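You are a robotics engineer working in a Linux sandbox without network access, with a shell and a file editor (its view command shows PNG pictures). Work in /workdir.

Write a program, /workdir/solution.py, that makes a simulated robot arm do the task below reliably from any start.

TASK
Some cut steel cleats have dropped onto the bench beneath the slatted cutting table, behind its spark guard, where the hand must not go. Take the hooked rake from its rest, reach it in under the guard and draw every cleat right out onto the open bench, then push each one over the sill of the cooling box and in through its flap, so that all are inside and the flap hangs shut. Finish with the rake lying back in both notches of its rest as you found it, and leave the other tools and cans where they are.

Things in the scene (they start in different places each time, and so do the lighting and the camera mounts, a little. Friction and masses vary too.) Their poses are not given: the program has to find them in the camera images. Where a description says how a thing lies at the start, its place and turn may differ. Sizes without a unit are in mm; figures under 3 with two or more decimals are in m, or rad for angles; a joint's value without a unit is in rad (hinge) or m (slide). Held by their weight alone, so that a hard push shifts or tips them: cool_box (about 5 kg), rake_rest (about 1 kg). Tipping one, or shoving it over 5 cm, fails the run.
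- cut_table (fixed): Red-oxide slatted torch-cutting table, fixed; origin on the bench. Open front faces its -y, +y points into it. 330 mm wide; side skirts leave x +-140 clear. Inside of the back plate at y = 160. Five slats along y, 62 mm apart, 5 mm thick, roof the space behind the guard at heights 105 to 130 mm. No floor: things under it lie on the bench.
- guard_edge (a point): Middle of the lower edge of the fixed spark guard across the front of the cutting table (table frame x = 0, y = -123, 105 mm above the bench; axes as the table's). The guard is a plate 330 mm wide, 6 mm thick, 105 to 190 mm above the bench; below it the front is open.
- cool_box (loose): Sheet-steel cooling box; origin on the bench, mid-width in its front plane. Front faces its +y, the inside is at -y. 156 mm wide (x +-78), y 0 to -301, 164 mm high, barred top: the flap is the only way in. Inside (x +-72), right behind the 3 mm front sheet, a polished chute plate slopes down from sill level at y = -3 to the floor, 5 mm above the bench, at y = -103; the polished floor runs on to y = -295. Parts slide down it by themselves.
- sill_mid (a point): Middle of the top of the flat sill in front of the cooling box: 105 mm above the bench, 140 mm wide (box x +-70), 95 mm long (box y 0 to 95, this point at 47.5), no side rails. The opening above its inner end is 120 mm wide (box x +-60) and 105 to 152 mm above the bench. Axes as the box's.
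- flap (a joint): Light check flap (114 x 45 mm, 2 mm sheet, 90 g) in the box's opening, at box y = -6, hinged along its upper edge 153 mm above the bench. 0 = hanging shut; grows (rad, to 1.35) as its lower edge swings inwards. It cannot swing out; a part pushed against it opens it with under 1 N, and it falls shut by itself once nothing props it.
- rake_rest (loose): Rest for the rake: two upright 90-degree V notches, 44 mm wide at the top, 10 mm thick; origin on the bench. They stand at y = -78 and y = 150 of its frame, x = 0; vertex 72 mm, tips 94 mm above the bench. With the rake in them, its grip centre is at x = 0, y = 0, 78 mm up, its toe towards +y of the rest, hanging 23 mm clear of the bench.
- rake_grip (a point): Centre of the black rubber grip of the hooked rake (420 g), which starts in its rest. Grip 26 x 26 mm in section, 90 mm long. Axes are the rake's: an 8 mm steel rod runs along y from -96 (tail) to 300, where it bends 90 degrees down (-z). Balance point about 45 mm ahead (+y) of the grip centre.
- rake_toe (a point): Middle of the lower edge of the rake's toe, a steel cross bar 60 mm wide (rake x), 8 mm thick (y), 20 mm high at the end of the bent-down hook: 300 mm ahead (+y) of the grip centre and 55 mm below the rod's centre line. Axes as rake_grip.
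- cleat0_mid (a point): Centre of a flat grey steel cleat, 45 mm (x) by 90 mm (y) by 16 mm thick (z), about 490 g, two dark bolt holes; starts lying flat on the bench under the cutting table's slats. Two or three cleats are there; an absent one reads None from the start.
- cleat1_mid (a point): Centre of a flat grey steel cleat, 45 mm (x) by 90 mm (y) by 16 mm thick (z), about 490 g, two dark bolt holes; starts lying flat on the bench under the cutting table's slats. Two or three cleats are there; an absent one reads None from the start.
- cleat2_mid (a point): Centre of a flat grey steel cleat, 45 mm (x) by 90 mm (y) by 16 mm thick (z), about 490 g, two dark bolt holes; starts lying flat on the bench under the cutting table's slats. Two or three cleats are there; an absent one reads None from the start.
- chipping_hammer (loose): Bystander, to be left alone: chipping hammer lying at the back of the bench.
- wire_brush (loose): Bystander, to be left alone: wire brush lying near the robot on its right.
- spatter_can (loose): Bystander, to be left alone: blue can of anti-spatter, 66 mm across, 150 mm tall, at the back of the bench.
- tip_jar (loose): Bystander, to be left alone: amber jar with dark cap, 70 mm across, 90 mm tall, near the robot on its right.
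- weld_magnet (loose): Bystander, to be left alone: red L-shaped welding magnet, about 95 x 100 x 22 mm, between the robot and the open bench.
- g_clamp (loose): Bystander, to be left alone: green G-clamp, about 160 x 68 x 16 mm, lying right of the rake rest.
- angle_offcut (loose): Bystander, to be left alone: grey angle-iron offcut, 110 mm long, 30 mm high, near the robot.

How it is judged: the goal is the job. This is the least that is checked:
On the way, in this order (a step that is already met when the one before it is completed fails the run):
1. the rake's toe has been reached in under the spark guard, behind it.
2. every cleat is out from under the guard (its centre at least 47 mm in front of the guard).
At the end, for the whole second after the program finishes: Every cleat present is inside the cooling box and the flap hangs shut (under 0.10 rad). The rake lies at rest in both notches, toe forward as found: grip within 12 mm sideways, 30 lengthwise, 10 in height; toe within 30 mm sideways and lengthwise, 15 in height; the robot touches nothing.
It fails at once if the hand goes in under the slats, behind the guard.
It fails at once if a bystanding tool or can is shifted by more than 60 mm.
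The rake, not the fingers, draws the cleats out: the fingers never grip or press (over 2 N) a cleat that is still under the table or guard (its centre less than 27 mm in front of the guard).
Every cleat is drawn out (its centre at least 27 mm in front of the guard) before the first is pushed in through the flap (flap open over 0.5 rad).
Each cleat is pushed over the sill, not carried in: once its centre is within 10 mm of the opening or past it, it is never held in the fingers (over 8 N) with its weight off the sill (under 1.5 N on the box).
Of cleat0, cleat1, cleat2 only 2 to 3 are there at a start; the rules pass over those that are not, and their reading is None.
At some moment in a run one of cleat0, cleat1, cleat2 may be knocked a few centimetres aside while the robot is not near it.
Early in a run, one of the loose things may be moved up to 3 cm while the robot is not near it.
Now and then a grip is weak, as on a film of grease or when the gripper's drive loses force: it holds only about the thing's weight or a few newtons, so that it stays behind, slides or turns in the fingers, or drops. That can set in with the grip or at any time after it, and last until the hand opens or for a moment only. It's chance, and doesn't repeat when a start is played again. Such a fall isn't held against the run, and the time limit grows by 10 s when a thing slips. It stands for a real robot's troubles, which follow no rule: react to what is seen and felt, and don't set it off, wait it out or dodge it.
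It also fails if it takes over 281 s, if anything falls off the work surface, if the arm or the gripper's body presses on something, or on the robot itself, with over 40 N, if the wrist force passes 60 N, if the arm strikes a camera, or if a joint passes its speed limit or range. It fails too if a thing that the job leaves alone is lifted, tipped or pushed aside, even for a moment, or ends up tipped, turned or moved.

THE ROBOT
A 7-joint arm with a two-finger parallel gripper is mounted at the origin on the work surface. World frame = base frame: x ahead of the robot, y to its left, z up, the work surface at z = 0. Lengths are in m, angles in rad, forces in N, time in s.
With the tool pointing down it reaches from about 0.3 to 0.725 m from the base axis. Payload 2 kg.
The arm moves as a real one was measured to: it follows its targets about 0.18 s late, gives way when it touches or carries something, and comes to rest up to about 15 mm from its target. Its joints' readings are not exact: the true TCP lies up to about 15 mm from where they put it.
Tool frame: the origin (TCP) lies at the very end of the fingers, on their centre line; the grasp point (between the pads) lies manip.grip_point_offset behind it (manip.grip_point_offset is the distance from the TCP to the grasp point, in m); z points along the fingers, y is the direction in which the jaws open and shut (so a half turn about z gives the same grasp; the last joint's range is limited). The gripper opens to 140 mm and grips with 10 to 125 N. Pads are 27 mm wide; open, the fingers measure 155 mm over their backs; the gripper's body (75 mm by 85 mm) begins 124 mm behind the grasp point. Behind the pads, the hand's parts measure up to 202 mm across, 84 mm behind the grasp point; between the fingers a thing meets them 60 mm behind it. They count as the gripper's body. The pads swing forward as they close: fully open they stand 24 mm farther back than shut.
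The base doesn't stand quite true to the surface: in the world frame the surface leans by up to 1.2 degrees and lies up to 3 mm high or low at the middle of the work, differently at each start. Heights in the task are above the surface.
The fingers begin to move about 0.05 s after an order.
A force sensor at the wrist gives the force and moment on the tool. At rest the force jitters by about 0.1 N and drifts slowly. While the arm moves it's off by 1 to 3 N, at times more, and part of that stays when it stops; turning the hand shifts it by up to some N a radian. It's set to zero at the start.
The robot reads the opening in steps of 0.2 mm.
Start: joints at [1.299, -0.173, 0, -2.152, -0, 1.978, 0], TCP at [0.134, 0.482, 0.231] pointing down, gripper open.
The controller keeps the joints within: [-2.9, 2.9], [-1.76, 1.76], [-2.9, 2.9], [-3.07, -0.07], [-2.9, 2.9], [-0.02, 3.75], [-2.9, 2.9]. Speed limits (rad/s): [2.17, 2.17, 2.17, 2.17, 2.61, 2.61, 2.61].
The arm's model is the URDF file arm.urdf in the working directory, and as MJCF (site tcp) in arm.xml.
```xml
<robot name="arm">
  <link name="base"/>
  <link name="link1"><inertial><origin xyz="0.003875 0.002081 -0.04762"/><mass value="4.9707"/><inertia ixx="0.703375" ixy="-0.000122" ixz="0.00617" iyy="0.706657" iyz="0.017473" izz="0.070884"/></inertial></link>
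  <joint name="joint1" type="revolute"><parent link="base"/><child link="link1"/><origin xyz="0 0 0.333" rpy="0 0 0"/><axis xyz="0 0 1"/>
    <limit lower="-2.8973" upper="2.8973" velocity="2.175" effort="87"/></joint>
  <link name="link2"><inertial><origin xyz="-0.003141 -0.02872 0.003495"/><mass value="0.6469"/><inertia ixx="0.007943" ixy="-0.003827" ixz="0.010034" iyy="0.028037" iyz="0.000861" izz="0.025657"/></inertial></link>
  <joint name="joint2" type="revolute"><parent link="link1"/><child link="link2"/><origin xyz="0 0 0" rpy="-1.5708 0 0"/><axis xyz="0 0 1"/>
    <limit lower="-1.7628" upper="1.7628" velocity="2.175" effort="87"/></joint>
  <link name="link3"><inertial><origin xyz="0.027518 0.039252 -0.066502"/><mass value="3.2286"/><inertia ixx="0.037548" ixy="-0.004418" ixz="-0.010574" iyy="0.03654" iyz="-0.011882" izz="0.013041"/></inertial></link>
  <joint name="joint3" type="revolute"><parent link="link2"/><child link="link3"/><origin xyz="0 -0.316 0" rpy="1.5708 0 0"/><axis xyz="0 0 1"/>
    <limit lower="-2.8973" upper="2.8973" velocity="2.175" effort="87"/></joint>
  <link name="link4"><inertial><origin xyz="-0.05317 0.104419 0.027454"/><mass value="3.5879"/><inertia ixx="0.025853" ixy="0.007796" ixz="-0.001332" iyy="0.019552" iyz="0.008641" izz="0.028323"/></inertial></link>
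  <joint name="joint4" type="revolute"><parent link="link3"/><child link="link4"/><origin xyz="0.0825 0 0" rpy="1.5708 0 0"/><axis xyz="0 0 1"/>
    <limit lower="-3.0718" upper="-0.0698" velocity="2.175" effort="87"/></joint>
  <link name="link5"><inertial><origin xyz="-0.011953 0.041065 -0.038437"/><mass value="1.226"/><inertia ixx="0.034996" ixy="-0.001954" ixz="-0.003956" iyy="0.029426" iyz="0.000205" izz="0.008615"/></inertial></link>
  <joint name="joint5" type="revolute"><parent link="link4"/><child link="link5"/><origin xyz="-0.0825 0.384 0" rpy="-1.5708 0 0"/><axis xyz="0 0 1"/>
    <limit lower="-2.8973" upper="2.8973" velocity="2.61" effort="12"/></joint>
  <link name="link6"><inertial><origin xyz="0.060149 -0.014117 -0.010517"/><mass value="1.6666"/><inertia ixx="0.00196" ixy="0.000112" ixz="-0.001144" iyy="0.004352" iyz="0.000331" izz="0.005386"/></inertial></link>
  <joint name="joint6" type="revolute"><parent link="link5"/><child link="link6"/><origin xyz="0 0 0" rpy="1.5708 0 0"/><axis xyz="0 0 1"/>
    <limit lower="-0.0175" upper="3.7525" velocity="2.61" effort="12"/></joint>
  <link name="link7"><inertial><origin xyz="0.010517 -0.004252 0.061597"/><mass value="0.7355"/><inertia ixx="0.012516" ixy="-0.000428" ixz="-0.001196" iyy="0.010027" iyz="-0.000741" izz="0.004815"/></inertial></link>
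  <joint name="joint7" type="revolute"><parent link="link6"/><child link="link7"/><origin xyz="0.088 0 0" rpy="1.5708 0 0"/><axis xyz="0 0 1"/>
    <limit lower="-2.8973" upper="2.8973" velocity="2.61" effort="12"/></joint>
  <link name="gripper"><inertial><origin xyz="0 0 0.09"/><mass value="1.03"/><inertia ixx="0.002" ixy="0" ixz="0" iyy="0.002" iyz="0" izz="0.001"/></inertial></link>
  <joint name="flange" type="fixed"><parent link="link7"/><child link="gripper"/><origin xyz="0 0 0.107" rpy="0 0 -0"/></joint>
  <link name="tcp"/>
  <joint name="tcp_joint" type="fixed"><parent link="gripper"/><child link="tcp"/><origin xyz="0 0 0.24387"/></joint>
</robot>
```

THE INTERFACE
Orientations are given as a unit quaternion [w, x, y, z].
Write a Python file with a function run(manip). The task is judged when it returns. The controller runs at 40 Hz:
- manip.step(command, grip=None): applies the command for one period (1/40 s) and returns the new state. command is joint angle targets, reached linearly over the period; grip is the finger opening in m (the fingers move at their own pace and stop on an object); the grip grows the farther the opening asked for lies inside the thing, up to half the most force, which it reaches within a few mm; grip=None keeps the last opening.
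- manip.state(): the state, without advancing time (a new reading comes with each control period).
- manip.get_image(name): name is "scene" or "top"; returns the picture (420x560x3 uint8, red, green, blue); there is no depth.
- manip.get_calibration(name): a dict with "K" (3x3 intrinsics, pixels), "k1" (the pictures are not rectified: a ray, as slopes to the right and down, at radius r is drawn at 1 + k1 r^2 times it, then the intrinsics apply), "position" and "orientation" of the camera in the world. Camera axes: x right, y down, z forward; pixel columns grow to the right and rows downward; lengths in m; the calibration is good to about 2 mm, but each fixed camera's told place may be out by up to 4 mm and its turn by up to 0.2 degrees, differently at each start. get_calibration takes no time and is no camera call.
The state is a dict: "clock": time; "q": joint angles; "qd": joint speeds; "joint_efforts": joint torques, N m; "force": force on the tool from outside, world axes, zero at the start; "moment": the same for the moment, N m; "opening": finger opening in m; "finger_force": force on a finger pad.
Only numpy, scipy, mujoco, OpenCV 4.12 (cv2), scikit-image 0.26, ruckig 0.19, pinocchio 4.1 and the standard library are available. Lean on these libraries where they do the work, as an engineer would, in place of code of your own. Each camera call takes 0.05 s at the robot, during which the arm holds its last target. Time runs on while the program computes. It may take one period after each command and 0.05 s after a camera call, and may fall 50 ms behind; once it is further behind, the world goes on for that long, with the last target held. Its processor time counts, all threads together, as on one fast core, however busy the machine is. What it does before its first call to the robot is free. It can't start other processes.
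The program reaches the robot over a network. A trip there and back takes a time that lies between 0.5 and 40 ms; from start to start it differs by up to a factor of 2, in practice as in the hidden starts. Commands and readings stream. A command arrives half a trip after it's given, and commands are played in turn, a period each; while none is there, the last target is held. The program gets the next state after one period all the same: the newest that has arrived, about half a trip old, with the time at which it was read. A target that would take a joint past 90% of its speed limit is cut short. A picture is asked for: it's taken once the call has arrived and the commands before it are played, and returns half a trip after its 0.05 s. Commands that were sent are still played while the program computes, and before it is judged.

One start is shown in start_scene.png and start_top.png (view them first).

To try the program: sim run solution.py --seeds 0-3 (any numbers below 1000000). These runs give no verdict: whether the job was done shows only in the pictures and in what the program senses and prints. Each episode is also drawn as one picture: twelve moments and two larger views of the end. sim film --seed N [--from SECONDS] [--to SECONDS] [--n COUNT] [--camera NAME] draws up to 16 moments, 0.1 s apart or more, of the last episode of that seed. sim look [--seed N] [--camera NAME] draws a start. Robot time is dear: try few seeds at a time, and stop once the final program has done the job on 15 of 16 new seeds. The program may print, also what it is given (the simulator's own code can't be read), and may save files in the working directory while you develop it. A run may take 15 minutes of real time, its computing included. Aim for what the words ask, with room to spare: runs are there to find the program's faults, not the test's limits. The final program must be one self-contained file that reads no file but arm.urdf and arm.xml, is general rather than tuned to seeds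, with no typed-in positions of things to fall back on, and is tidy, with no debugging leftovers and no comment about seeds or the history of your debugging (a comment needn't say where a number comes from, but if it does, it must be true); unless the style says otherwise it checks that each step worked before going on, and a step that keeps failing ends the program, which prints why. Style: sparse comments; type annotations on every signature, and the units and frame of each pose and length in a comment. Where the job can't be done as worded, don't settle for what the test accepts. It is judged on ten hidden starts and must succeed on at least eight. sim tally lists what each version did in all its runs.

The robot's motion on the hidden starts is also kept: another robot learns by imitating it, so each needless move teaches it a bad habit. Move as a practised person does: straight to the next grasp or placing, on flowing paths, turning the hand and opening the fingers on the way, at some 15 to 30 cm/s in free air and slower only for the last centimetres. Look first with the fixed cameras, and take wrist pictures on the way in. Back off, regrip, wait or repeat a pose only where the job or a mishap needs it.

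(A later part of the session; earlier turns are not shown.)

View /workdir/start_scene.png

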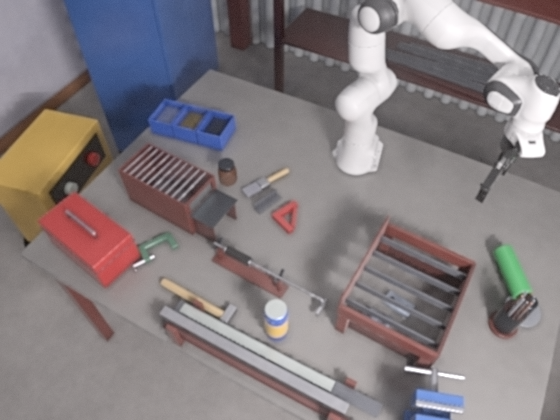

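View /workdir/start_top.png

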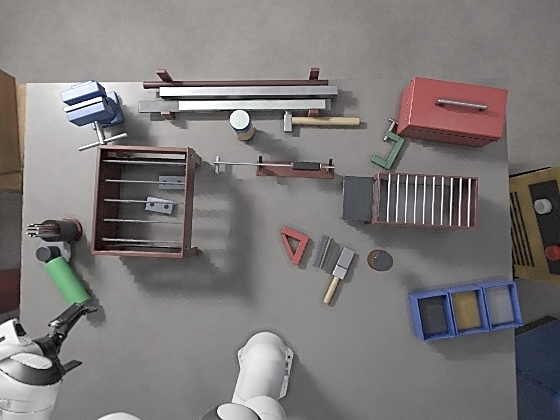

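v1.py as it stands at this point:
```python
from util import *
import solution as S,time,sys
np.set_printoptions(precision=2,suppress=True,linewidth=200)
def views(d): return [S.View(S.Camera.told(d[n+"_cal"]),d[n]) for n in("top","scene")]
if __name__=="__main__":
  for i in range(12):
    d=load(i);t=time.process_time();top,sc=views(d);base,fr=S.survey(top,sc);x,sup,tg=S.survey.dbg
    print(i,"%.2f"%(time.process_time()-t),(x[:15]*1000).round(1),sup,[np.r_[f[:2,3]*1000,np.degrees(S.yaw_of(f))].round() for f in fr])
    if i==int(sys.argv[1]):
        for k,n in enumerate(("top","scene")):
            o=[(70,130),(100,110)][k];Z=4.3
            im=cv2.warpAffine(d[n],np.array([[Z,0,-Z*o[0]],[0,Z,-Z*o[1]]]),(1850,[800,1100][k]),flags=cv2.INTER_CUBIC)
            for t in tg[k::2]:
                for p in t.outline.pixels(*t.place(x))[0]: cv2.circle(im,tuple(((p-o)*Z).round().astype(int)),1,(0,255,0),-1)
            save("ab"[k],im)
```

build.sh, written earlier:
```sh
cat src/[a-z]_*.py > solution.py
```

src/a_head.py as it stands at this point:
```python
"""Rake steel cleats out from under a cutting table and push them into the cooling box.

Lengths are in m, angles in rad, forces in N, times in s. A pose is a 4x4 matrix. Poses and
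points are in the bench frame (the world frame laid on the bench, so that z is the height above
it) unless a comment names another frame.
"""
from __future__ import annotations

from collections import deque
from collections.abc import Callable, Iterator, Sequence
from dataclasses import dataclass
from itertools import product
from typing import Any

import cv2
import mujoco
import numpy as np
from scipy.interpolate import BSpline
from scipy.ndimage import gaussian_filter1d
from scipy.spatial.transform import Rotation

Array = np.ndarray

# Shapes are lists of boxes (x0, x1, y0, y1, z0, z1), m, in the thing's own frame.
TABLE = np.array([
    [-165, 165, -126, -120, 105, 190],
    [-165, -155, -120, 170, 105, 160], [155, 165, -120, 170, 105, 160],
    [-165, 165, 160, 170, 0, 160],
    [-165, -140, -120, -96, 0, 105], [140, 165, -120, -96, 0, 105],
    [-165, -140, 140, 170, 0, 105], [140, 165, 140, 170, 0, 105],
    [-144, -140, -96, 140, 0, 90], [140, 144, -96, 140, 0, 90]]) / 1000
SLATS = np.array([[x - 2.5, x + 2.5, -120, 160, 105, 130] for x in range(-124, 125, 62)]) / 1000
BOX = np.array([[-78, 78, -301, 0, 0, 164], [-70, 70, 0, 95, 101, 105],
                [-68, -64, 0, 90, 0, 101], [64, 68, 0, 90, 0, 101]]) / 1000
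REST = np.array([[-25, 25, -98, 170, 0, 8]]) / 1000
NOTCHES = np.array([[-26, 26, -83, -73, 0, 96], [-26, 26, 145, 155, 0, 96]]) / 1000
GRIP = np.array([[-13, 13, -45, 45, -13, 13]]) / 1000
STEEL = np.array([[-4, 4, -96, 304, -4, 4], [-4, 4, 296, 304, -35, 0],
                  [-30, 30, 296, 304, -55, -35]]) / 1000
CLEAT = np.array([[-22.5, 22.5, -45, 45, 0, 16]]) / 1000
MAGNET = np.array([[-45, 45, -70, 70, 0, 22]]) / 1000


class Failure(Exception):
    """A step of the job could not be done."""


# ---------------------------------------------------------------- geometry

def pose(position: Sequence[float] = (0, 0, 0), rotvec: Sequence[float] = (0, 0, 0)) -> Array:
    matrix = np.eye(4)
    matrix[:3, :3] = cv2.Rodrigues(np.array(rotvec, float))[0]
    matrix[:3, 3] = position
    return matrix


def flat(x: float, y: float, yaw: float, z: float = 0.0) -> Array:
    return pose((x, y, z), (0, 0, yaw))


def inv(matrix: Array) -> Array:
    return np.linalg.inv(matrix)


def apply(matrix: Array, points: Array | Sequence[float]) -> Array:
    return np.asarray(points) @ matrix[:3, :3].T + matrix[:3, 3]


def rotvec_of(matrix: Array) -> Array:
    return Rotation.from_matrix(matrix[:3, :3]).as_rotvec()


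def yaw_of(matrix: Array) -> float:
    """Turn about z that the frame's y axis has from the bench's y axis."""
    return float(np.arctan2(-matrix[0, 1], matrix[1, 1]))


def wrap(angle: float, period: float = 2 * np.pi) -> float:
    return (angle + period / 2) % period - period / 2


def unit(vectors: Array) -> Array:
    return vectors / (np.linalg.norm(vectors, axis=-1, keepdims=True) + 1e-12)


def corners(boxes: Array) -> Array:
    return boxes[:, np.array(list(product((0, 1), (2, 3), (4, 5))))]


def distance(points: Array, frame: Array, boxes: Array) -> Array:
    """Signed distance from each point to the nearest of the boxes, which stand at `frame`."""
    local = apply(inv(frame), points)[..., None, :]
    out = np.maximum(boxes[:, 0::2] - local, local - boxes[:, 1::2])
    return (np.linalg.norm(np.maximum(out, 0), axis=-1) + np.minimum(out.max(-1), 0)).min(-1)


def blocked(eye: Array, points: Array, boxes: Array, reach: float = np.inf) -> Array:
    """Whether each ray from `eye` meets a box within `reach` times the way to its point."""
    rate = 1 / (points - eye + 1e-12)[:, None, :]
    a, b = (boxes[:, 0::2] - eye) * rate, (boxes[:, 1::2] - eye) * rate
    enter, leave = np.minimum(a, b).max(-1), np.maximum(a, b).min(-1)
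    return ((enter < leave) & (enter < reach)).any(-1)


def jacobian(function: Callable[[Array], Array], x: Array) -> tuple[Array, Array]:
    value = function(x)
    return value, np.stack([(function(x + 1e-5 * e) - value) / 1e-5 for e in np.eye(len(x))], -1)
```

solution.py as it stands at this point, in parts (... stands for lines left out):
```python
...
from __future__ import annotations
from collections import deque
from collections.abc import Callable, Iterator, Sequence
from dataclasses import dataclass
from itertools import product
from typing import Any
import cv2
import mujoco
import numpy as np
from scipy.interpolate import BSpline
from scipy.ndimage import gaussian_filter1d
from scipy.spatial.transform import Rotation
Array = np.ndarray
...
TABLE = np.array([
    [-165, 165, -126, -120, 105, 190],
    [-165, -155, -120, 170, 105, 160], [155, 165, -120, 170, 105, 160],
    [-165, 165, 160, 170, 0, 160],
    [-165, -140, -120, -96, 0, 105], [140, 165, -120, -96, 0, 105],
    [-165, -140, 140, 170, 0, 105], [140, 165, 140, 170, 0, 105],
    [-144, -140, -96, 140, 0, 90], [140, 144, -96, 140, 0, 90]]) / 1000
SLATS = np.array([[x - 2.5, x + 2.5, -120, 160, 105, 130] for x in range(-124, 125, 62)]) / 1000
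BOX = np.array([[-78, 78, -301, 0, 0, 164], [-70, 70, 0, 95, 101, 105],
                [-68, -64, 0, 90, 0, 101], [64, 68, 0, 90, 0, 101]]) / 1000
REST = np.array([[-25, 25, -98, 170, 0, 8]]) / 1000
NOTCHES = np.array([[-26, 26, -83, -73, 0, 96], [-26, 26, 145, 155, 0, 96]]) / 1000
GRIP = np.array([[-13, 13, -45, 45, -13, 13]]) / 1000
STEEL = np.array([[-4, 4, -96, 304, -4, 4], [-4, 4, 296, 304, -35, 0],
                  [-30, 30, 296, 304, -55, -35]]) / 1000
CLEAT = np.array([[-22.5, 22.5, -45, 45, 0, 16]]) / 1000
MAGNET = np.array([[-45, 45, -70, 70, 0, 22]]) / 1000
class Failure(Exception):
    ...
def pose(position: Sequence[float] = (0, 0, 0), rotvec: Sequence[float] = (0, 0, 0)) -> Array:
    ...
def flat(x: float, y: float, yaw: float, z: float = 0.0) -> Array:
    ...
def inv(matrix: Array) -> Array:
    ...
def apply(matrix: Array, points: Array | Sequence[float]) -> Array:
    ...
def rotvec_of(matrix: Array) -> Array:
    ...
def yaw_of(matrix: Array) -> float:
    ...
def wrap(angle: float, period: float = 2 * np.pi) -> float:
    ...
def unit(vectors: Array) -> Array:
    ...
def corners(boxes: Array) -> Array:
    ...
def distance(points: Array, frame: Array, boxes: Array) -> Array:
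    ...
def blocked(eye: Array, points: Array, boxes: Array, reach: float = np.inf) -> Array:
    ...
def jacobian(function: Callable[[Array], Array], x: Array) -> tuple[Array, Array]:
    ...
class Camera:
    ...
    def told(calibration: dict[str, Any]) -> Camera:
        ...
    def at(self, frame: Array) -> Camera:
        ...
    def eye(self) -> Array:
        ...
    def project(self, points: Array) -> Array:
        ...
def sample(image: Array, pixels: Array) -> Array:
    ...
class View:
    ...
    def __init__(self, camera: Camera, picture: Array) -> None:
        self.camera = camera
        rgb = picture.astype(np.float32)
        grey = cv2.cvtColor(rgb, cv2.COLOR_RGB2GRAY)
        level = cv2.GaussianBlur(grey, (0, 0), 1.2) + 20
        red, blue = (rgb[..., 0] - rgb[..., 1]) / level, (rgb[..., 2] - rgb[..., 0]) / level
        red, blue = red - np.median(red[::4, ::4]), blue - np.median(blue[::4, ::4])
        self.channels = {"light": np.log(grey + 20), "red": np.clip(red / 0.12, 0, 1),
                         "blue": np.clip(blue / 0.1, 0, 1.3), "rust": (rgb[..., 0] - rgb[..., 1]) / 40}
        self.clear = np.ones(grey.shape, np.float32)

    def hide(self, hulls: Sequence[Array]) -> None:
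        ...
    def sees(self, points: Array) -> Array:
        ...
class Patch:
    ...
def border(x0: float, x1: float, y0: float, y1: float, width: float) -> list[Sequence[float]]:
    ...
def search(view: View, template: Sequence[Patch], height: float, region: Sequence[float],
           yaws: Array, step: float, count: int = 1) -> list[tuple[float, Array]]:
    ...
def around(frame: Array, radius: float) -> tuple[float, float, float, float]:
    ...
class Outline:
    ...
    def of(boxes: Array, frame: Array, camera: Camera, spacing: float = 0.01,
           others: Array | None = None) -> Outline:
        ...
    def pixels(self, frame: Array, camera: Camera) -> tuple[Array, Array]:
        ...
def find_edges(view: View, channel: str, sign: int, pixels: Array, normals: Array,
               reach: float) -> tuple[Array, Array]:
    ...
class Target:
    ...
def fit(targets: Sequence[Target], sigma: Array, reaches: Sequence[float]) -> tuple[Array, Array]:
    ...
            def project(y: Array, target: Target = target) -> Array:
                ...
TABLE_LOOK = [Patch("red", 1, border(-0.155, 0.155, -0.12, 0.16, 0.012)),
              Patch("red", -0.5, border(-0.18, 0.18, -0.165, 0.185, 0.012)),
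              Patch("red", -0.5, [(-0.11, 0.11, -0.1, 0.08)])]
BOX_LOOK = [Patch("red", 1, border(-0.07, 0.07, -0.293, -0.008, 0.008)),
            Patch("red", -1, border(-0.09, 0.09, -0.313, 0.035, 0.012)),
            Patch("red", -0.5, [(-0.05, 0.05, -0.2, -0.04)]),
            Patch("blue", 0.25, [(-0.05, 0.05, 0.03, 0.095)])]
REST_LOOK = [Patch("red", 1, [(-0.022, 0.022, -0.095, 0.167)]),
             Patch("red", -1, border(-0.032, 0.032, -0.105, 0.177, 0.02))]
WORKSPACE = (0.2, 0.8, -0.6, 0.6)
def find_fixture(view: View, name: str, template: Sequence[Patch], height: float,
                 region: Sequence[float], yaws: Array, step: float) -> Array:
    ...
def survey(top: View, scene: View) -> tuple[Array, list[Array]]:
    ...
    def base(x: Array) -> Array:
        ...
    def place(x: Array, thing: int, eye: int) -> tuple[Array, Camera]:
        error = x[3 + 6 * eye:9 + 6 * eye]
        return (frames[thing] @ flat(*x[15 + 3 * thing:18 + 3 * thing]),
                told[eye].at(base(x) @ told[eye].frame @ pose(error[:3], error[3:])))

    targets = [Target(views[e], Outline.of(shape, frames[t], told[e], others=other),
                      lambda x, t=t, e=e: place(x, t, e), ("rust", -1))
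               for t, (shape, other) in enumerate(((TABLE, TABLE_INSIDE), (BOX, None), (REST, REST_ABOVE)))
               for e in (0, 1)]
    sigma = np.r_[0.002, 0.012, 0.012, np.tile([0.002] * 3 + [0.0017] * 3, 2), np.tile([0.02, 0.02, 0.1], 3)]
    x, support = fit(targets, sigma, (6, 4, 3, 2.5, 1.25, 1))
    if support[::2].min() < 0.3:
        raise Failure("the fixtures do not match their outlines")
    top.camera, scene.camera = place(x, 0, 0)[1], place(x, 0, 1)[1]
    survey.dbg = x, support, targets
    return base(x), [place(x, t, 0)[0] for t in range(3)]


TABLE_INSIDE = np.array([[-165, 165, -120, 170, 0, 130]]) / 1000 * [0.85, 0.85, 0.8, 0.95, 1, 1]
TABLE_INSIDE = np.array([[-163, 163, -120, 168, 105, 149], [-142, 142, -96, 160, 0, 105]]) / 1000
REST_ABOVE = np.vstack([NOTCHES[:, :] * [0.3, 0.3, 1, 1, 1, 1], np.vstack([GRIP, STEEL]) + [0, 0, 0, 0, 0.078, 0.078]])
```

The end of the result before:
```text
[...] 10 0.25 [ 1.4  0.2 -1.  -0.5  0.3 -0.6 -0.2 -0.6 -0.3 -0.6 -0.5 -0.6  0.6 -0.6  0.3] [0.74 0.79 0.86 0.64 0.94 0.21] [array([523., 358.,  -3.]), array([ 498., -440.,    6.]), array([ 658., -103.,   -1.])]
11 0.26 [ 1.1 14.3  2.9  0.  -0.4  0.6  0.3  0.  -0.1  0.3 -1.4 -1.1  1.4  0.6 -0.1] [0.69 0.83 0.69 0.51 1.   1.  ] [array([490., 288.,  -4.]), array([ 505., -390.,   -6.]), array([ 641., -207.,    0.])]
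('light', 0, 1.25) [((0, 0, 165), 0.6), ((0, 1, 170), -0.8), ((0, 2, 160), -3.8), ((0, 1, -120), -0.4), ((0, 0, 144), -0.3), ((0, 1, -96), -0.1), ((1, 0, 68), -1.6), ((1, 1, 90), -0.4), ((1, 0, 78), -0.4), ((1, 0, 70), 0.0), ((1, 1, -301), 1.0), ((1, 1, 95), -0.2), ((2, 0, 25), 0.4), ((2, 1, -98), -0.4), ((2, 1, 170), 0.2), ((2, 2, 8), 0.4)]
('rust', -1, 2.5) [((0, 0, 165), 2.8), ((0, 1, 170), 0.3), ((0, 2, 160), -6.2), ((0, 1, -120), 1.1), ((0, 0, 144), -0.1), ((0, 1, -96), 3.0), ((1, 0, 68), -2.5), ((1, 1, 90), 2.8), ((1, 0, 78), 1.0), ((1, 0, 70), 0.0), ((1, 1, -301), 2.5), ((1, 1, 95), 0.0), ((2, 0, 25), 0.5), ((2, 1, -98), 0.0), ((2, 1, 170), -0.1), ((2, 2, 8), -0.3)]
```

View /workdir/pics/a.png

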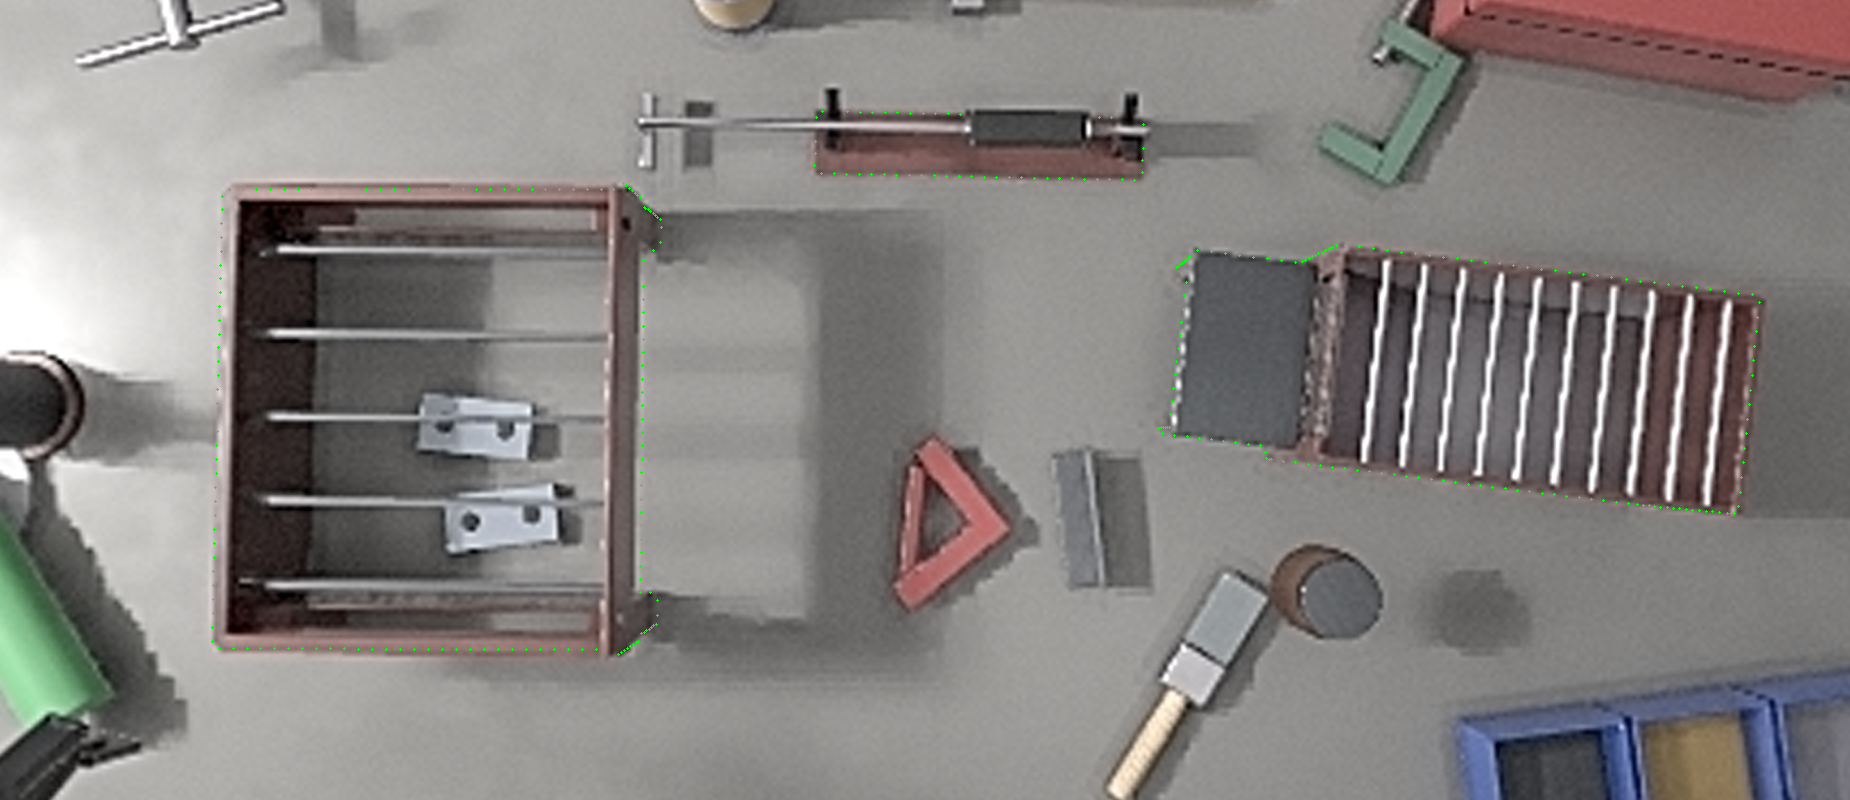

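```bash
cd /workdir; sed -i 's/np.log(grey + 20)/grey \/ np.median(grey[::4, ::4])/' src/b_vision.py; sed -i 's/105, 160\]/105, 152]/g; s/0, 160\]/0, 152]/; s/\[-68, -64, 0, 90, 0, 101\], \[64, 68/[-66, -62, 0, 90, 0, 101], [62, 66/' src/a_head.py; sed -i 's/(0,2,160,0)/(0,2,152,0),(0,1,-126,0),(0,2,105,0)/; s/(1,0,68,1)/(1,0,66,1)/' v2.py; sh build.sh; python v1.py 1; python v2.py
```

View /workdir/pics/a.png

View /workdir/pics/b.png

```text
0 0.27 [ -1.5 -13.   -9.    0.5   2.4   1.   -1.9   0.3  -0.1  -0.7   2.2  -1.1  -2.2  -1.1   0.3] [0.79 0.76 0.88 0.8  1.   0.88] [array([436., 339.,  -4.]), array([ 470., -332.,    4.]), array([ 668., -195.,   -4.])]
1 0.26 [ 0.9  4.5 -6.2  1.3 -0.8  1.   0.8  1.2  0.2  1.8 -1.2 -1.3  1.2  1.9 -0.2] [0.7  0.78 0.74 0.49 0.91 0.94] [array([532., 302.,   4.]), array([ 516., -350.,   -1.]), array([ 652., -168.,    0.])]
2 0.26 [  0.5 -10.2   1.6  -0.1   1.1   0.8  -0.9  -0.1   0.4  -0.6  -0.1  -1.6   0.2  -1.1  -0.2] [0.83 0.9  0.93 0.64 1.   0.76] [array([484., 326.,  -4.]), array([ 448., -396.,   -8.]), array([ 645., -203.,   -3.])]
3 0.26 [ 1.6 -4.1 12.   0.2  0.1 -0.1 -0.2  0.2 -0.2  0.2 -0.8 -1.2  1.   0.3  0.1] [0.83 0.8  0.84 0.64 0.96 1.  ] [array([417., 283.,   1.]), array([ 478., -344.,   -6.]), array([ 652., -133.,    0.])]
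4 0.26 [  0.2   0.9 -13.    1.1   1.2  -0.9  -0.8   0.7   0.6   0.5   1.7  -0.6  -1.8  -0.   -0.3] [0.89 0.8  0.85 0.76 0.94 0.76] [array([489., 355.,  -4.]), array([ 492., -347.,   -6.]), array([ 672., -113.,   -0.])]
5 0.26 [  1.2 -11.6   0.1   1.2  -0.1  -1.2   0.1   1.   -0.2   1.2   0.5  -0.3  -0.4   1.3   0.3] [0.89 0.66 0.79 0.69 1.   0.88] [array([448., 324.,  -2.]), array([ 431., -375.,   -8.]), array([ 668., -101.,   -2.])]
6 0.26 [ -0.3   2.1 -13.9   0.2  -0.8   0.7   0.8  -0.1   0.    0.6  -0.8   0.1   0.9   0.4   0.2] [0.87 0.67 0.79 0.63 0.78 0.79] [array([483., 370.,  -1.]), array([ 493., -400.,   -3.]), array([ 663., -143.,    2.])]
7 0.26 [ -0.3 -11.3   1.2  -0.1   1.2   0.1  -1.1  -0.1   1.2  -0.7   0.9  -0.5  -0.8  -1.7  -0.7] [0.82 0.69 0.89 0.74 0.94 0.94] [array([489., 358.,  -2.]), array([ 461., -329.,    5.]), array([ 669., -214.,   -1.])]
8 0.26 [ 0.8  2.2  1.4  0.3 -0.3  0.5  0.2 -0.1 -0.1  0.5 -1.  -0.8  1.1  0.4  0.2] [0.77 0.7  0.8  0.67 0.85 0.12] [array([525., 344.,  -4.]), array([ 510., -381.,   -4.]), array([ 686., -193.,   -1.])]
9 0.26 [ -0.3   4.9 -13.8  -0.3   0.9   0.7  -0.6  -0.5   0.2  -0.7   0.2  -0.7  -0.2  -1.   -0. ] [0.8  0.83 0.85 0.79 0.88 0.85] [array([433., 286.,   3.]), array([ 447., -399.,    7.]), array([ 650., -145.,   -3.])]
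10 0.26 [ 0.1 -7.9 -4.6 -0.6  0.4 -0.3 -0.3 -0.9 -0.9 -0.8  0.1  0.2  0.1 -0.7  1.1] [0.74 0.85 0.9  0.73 0.92 0.24] [array([523., 360.,  -3.]), array([ 498., -439.,    6.]), array([ 658., -103.,   -1.])]
11 0.26 [ 1.6 12.5  1.3  1.1 -0.7 -0.5  0.5  0.6  0.6  1.3 -0.7 -0.8  0.7  1.  -0.4] [0.87 0.86 0.7  0.66 0.98 0.82] [array([488., 291.,  -4.]), array([ 506., -391.,   -6.]), array([ 641., -209.,    0.])]
('light', 0, 1.25) [((0, 0, 165), -0.1), ((0, 1, 170), 0.4), ((0, 2, 152), -0.4), ((0, 1, -126), 0.9), ((0, 2, 105), 3.4), ((0, 1, -120), 0.5), ((0, 0, 144), 0.9), ((0, 1, -96), 0.6), ((1, 0, 66), -1.6), ((1, 1, 90), -0.3), ((1, 0, 78), -0.3), ((1, 0, 70), 0.1), ((1, 1, -301), 1.2), ((1, 1, 95), 0.1), ((2, 0, 25), 0.3), ((2, 1, -98), -0.3), ((2, 1, 170), 0.1), ((2, 2, 8), 1.2)]
('rust', -1, 2.5) [((0, 0, 165), 1.9), ((0, 1, 170), -0.6), ((0, 2, 152), -1.0), ((0, 1, -126), -0.9), ((0, 2, 105), 1.2), ((0, 1, -120), -0.1), ((0, 0, 144), 0.9), ((0, 1, -96), 2.5), ((1, 0, 66), -1.2), ((1, 1, 90), 1.9), ((1, 0, 78), 1.0), ((1, 0, 70), 0.0), ((1, 1, -301), 2.2), ((1, 1, 95), 0.0), ((2, 0, 25), 0.5), ((2, 1, -98), -0.0), ((2, 1, 170), -0.1), ((2, 2, 8), -0.4)]
```

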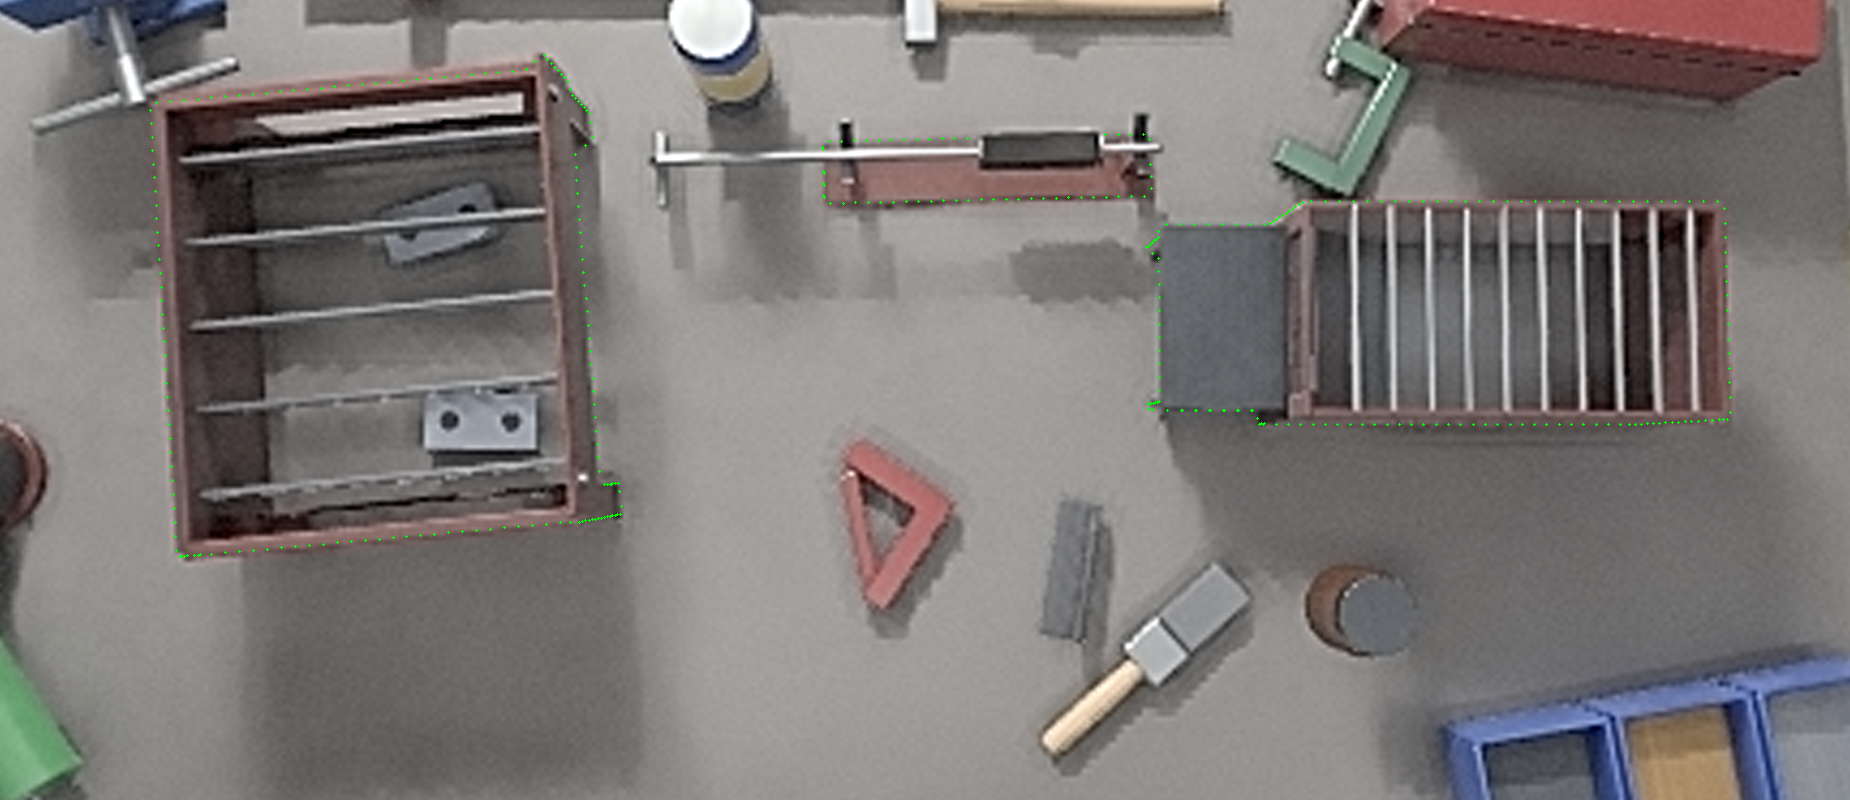

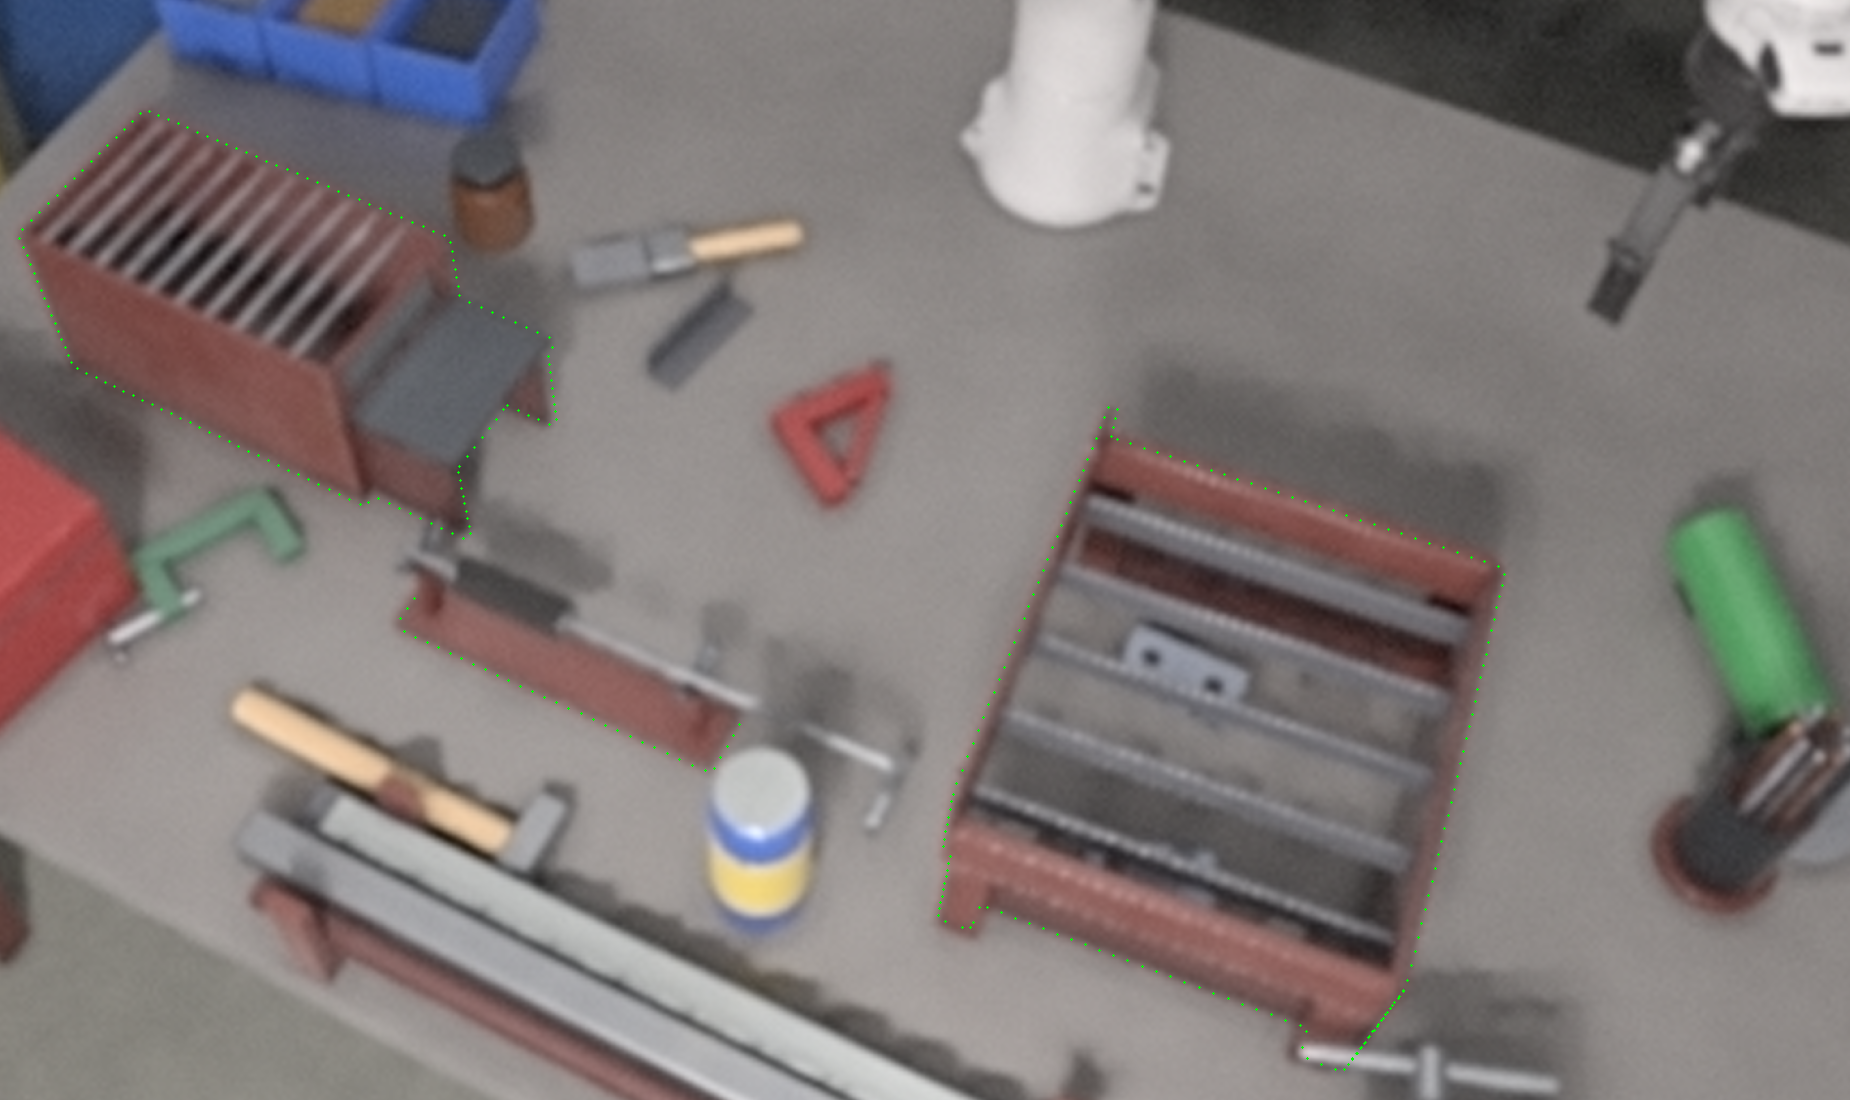

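```bash
cd /workdir; python - <<'E'
s=open("src/b_vision.py").read()
s=s.replace('''               for e in (0, 1)]
''','''               for e in (0, 1)]
    targets += [Target(views[e], Outline.of(GRIP + [0, 0, 0, 0, 0.078, 0.078], rest, told[e], 0.006),
                       lambda x, e=e: place(x, 2, e), ("light", 1), 1) for e in (0, 1)]
''')
s=s.replace("TABLE_INSIDE = np.array([[-165, 165, -120, 170, 0, 130]]) / 1000 * [0.85, 0.85, 0.8, 0.95, 1, 1]\n","")
open("src/b_vision.py","w").write(s)
E
sed -i 's/\[-66, -62, 0, 90, 0, 101\], \[62, 66/[-64, -60, 0, 90, 0, 101], [60, 64/' src/a_head.py;sh build.sh; python v1.py 8
```

View /workdir/pics/b.png

```text
0 0.30 [ -1.8 -13.8  -6.4   0.3   2.5   1.3  -2.    0.2  -0.2  -0.9   2.1  -1.2  -2.2  -1.2   0.4] [0.83 0.76 0.83 0.8  1.   0.74 0.63 0.67] [array([436., 339.,  -4.]), array([ 470., -332.,    4.]), array([ 667., -192.,   -4.])]
1 0.27 [ 1.   5.7 -3.8  1.5 -0.8  0.7  0.9  1.3  0.2  1.9 -1.1 -1.3  1.2  2.1 -0.3] [0.68 0.8  0.75 0.56 0.94 0.91 0.9  0.48] [array([532., 303.,   4.]), array([ 516., -350.,   -1.]), array([ 651., -169.,   -0.])]
2 0.27 [  0.7 -10.7   2.2  -0.    1.1   0.7  -1.   -0.2   0.4  -0.5  -0.1  -1.7   0.3  -1.1  -0.1] [0.83 0.91 0.91 0.69 0.94 0.79 0.91 0.3 ] [array([483., 326.,  -4.]), array([ 448., -396.,   -8.]), array([ 645., -202.,   -3.])]
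3 0.28 [ 1.2 -4.3 15.1  0.2  0.3  0.8 -0.4 -0.  -0.3  0.  -1.  -1.7  1.3  0.1  0.3] [0.86 0.8  0.9  0.66 0.98 0.97 0.71 0.3 ] [array([417., 282.,   1.]), array([ 478., -346.,   -6.]), array([ 651., -132.,   -0.])]
4 0.28 [ 0.2  0.8 -9.3  1.2  1.2 -1.1 -0.8  0.7  0.6  0.5  1.8 -0.5 -1.8 -0.  -0.3] [0.9  0.78 0.86 0.77 0.94 0.79 0.85 0.5 ] [array([490., 355.,  -4.]), array([ 493., -347.,   -6.]), array([ 671., -111.,   -0.])]
5 0.27 [  1.4 -11.6  -1.4   1.3  -0.2  -1.5   0.2   1.   -0.3   1.3   0.5  -0.2  -0.4   1.4   0.4] [0.89 0.66 0.78 0.78 0.98 0.88 0.88 0.57] [array([448., 324.,  -2.]), array([ 431., -375.,   -8.]), array([ 668., -100.,   -2.])]
6 0.28 [-0.2  1.4 -7.3  0.2 -0.6  0.8  0.6 -0.2 -0.1  0.5 -0.8 -0.1  0.9  0.3  0.3] [0.88 0.65 0.81 0.63 0.84 0.44 0.69 0.57] [array([484., 370.,  -1.]), array([ 494., -401.,   -3.]), array([ 661., -143.,    2.])]
7 0.28 [ -0.1 -11.    5.3  -0.1   1.3   0.   -1.3  -0.1   1.2  -0.8   0.9  -0.7  -0.9  -1.7  -0.7] [0.82 0.67 0.87 0.79 0.92 0.74 0.65 0.43] [array([489., 358.,  -2.]), array([ 461., -329.,    5.]), array([ 668., -213.,   -2.])]
8 0.28 [ 0.9  1.7 -0.1  0.3 -0.4  0.4  0.4 -0.1 -0.1  0.6 -1.  -0.8  1.2  0.5  0.3] [0.76 0.7  0.76 0.71 0.85 0.18 0.55 0.43] [array([525., 344.,  -4.]), array([ 510., -381.,   -4.]), array([ 687., -193.,   -1.])]
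9 0.28 [ -0.3   4.8 -13.2  -0.3   0.9   0.6  -0.5  -0.5   0.2  -0.6   0.2  -0.7  -0.2  -0.9  -0. ] [0.76 0.83 0.83 0.84 0.86 0.85 0.91 0.37] [array([433., 286.,   3.]), array([ 448., -400.,    7.]), array([ 650., -145.,   -3.])]
10 0.28 [  0.6  -8.5 -13.1  -0.5   0.4  -0.8  -0.2  -1.1  -1.3  -0.7   0.1   0.1   0.1  -0.6   1.5] [0.87 0.85 0.92 0.71 0.92 0.18 0.53 0.59] [array([523., 360.,  -3.]), array([ 497., -439.,    6.]), array([ 658., -103.,   -1.])]
11 0.28 [ 1.6 13.1 -0.5  1.1 -0.8 -0.6  0.6  0.6  0.4  1.4 -0.7 -0.7  0.7  1.1 -0.2] [0.88 0.86 0.72 0.7  0.98 0.97 0.98 0.46] [array([488., 291.,  -4.]), array([ 506., -392.,   -6.]), array([ 642., -206.,    0.])]
```

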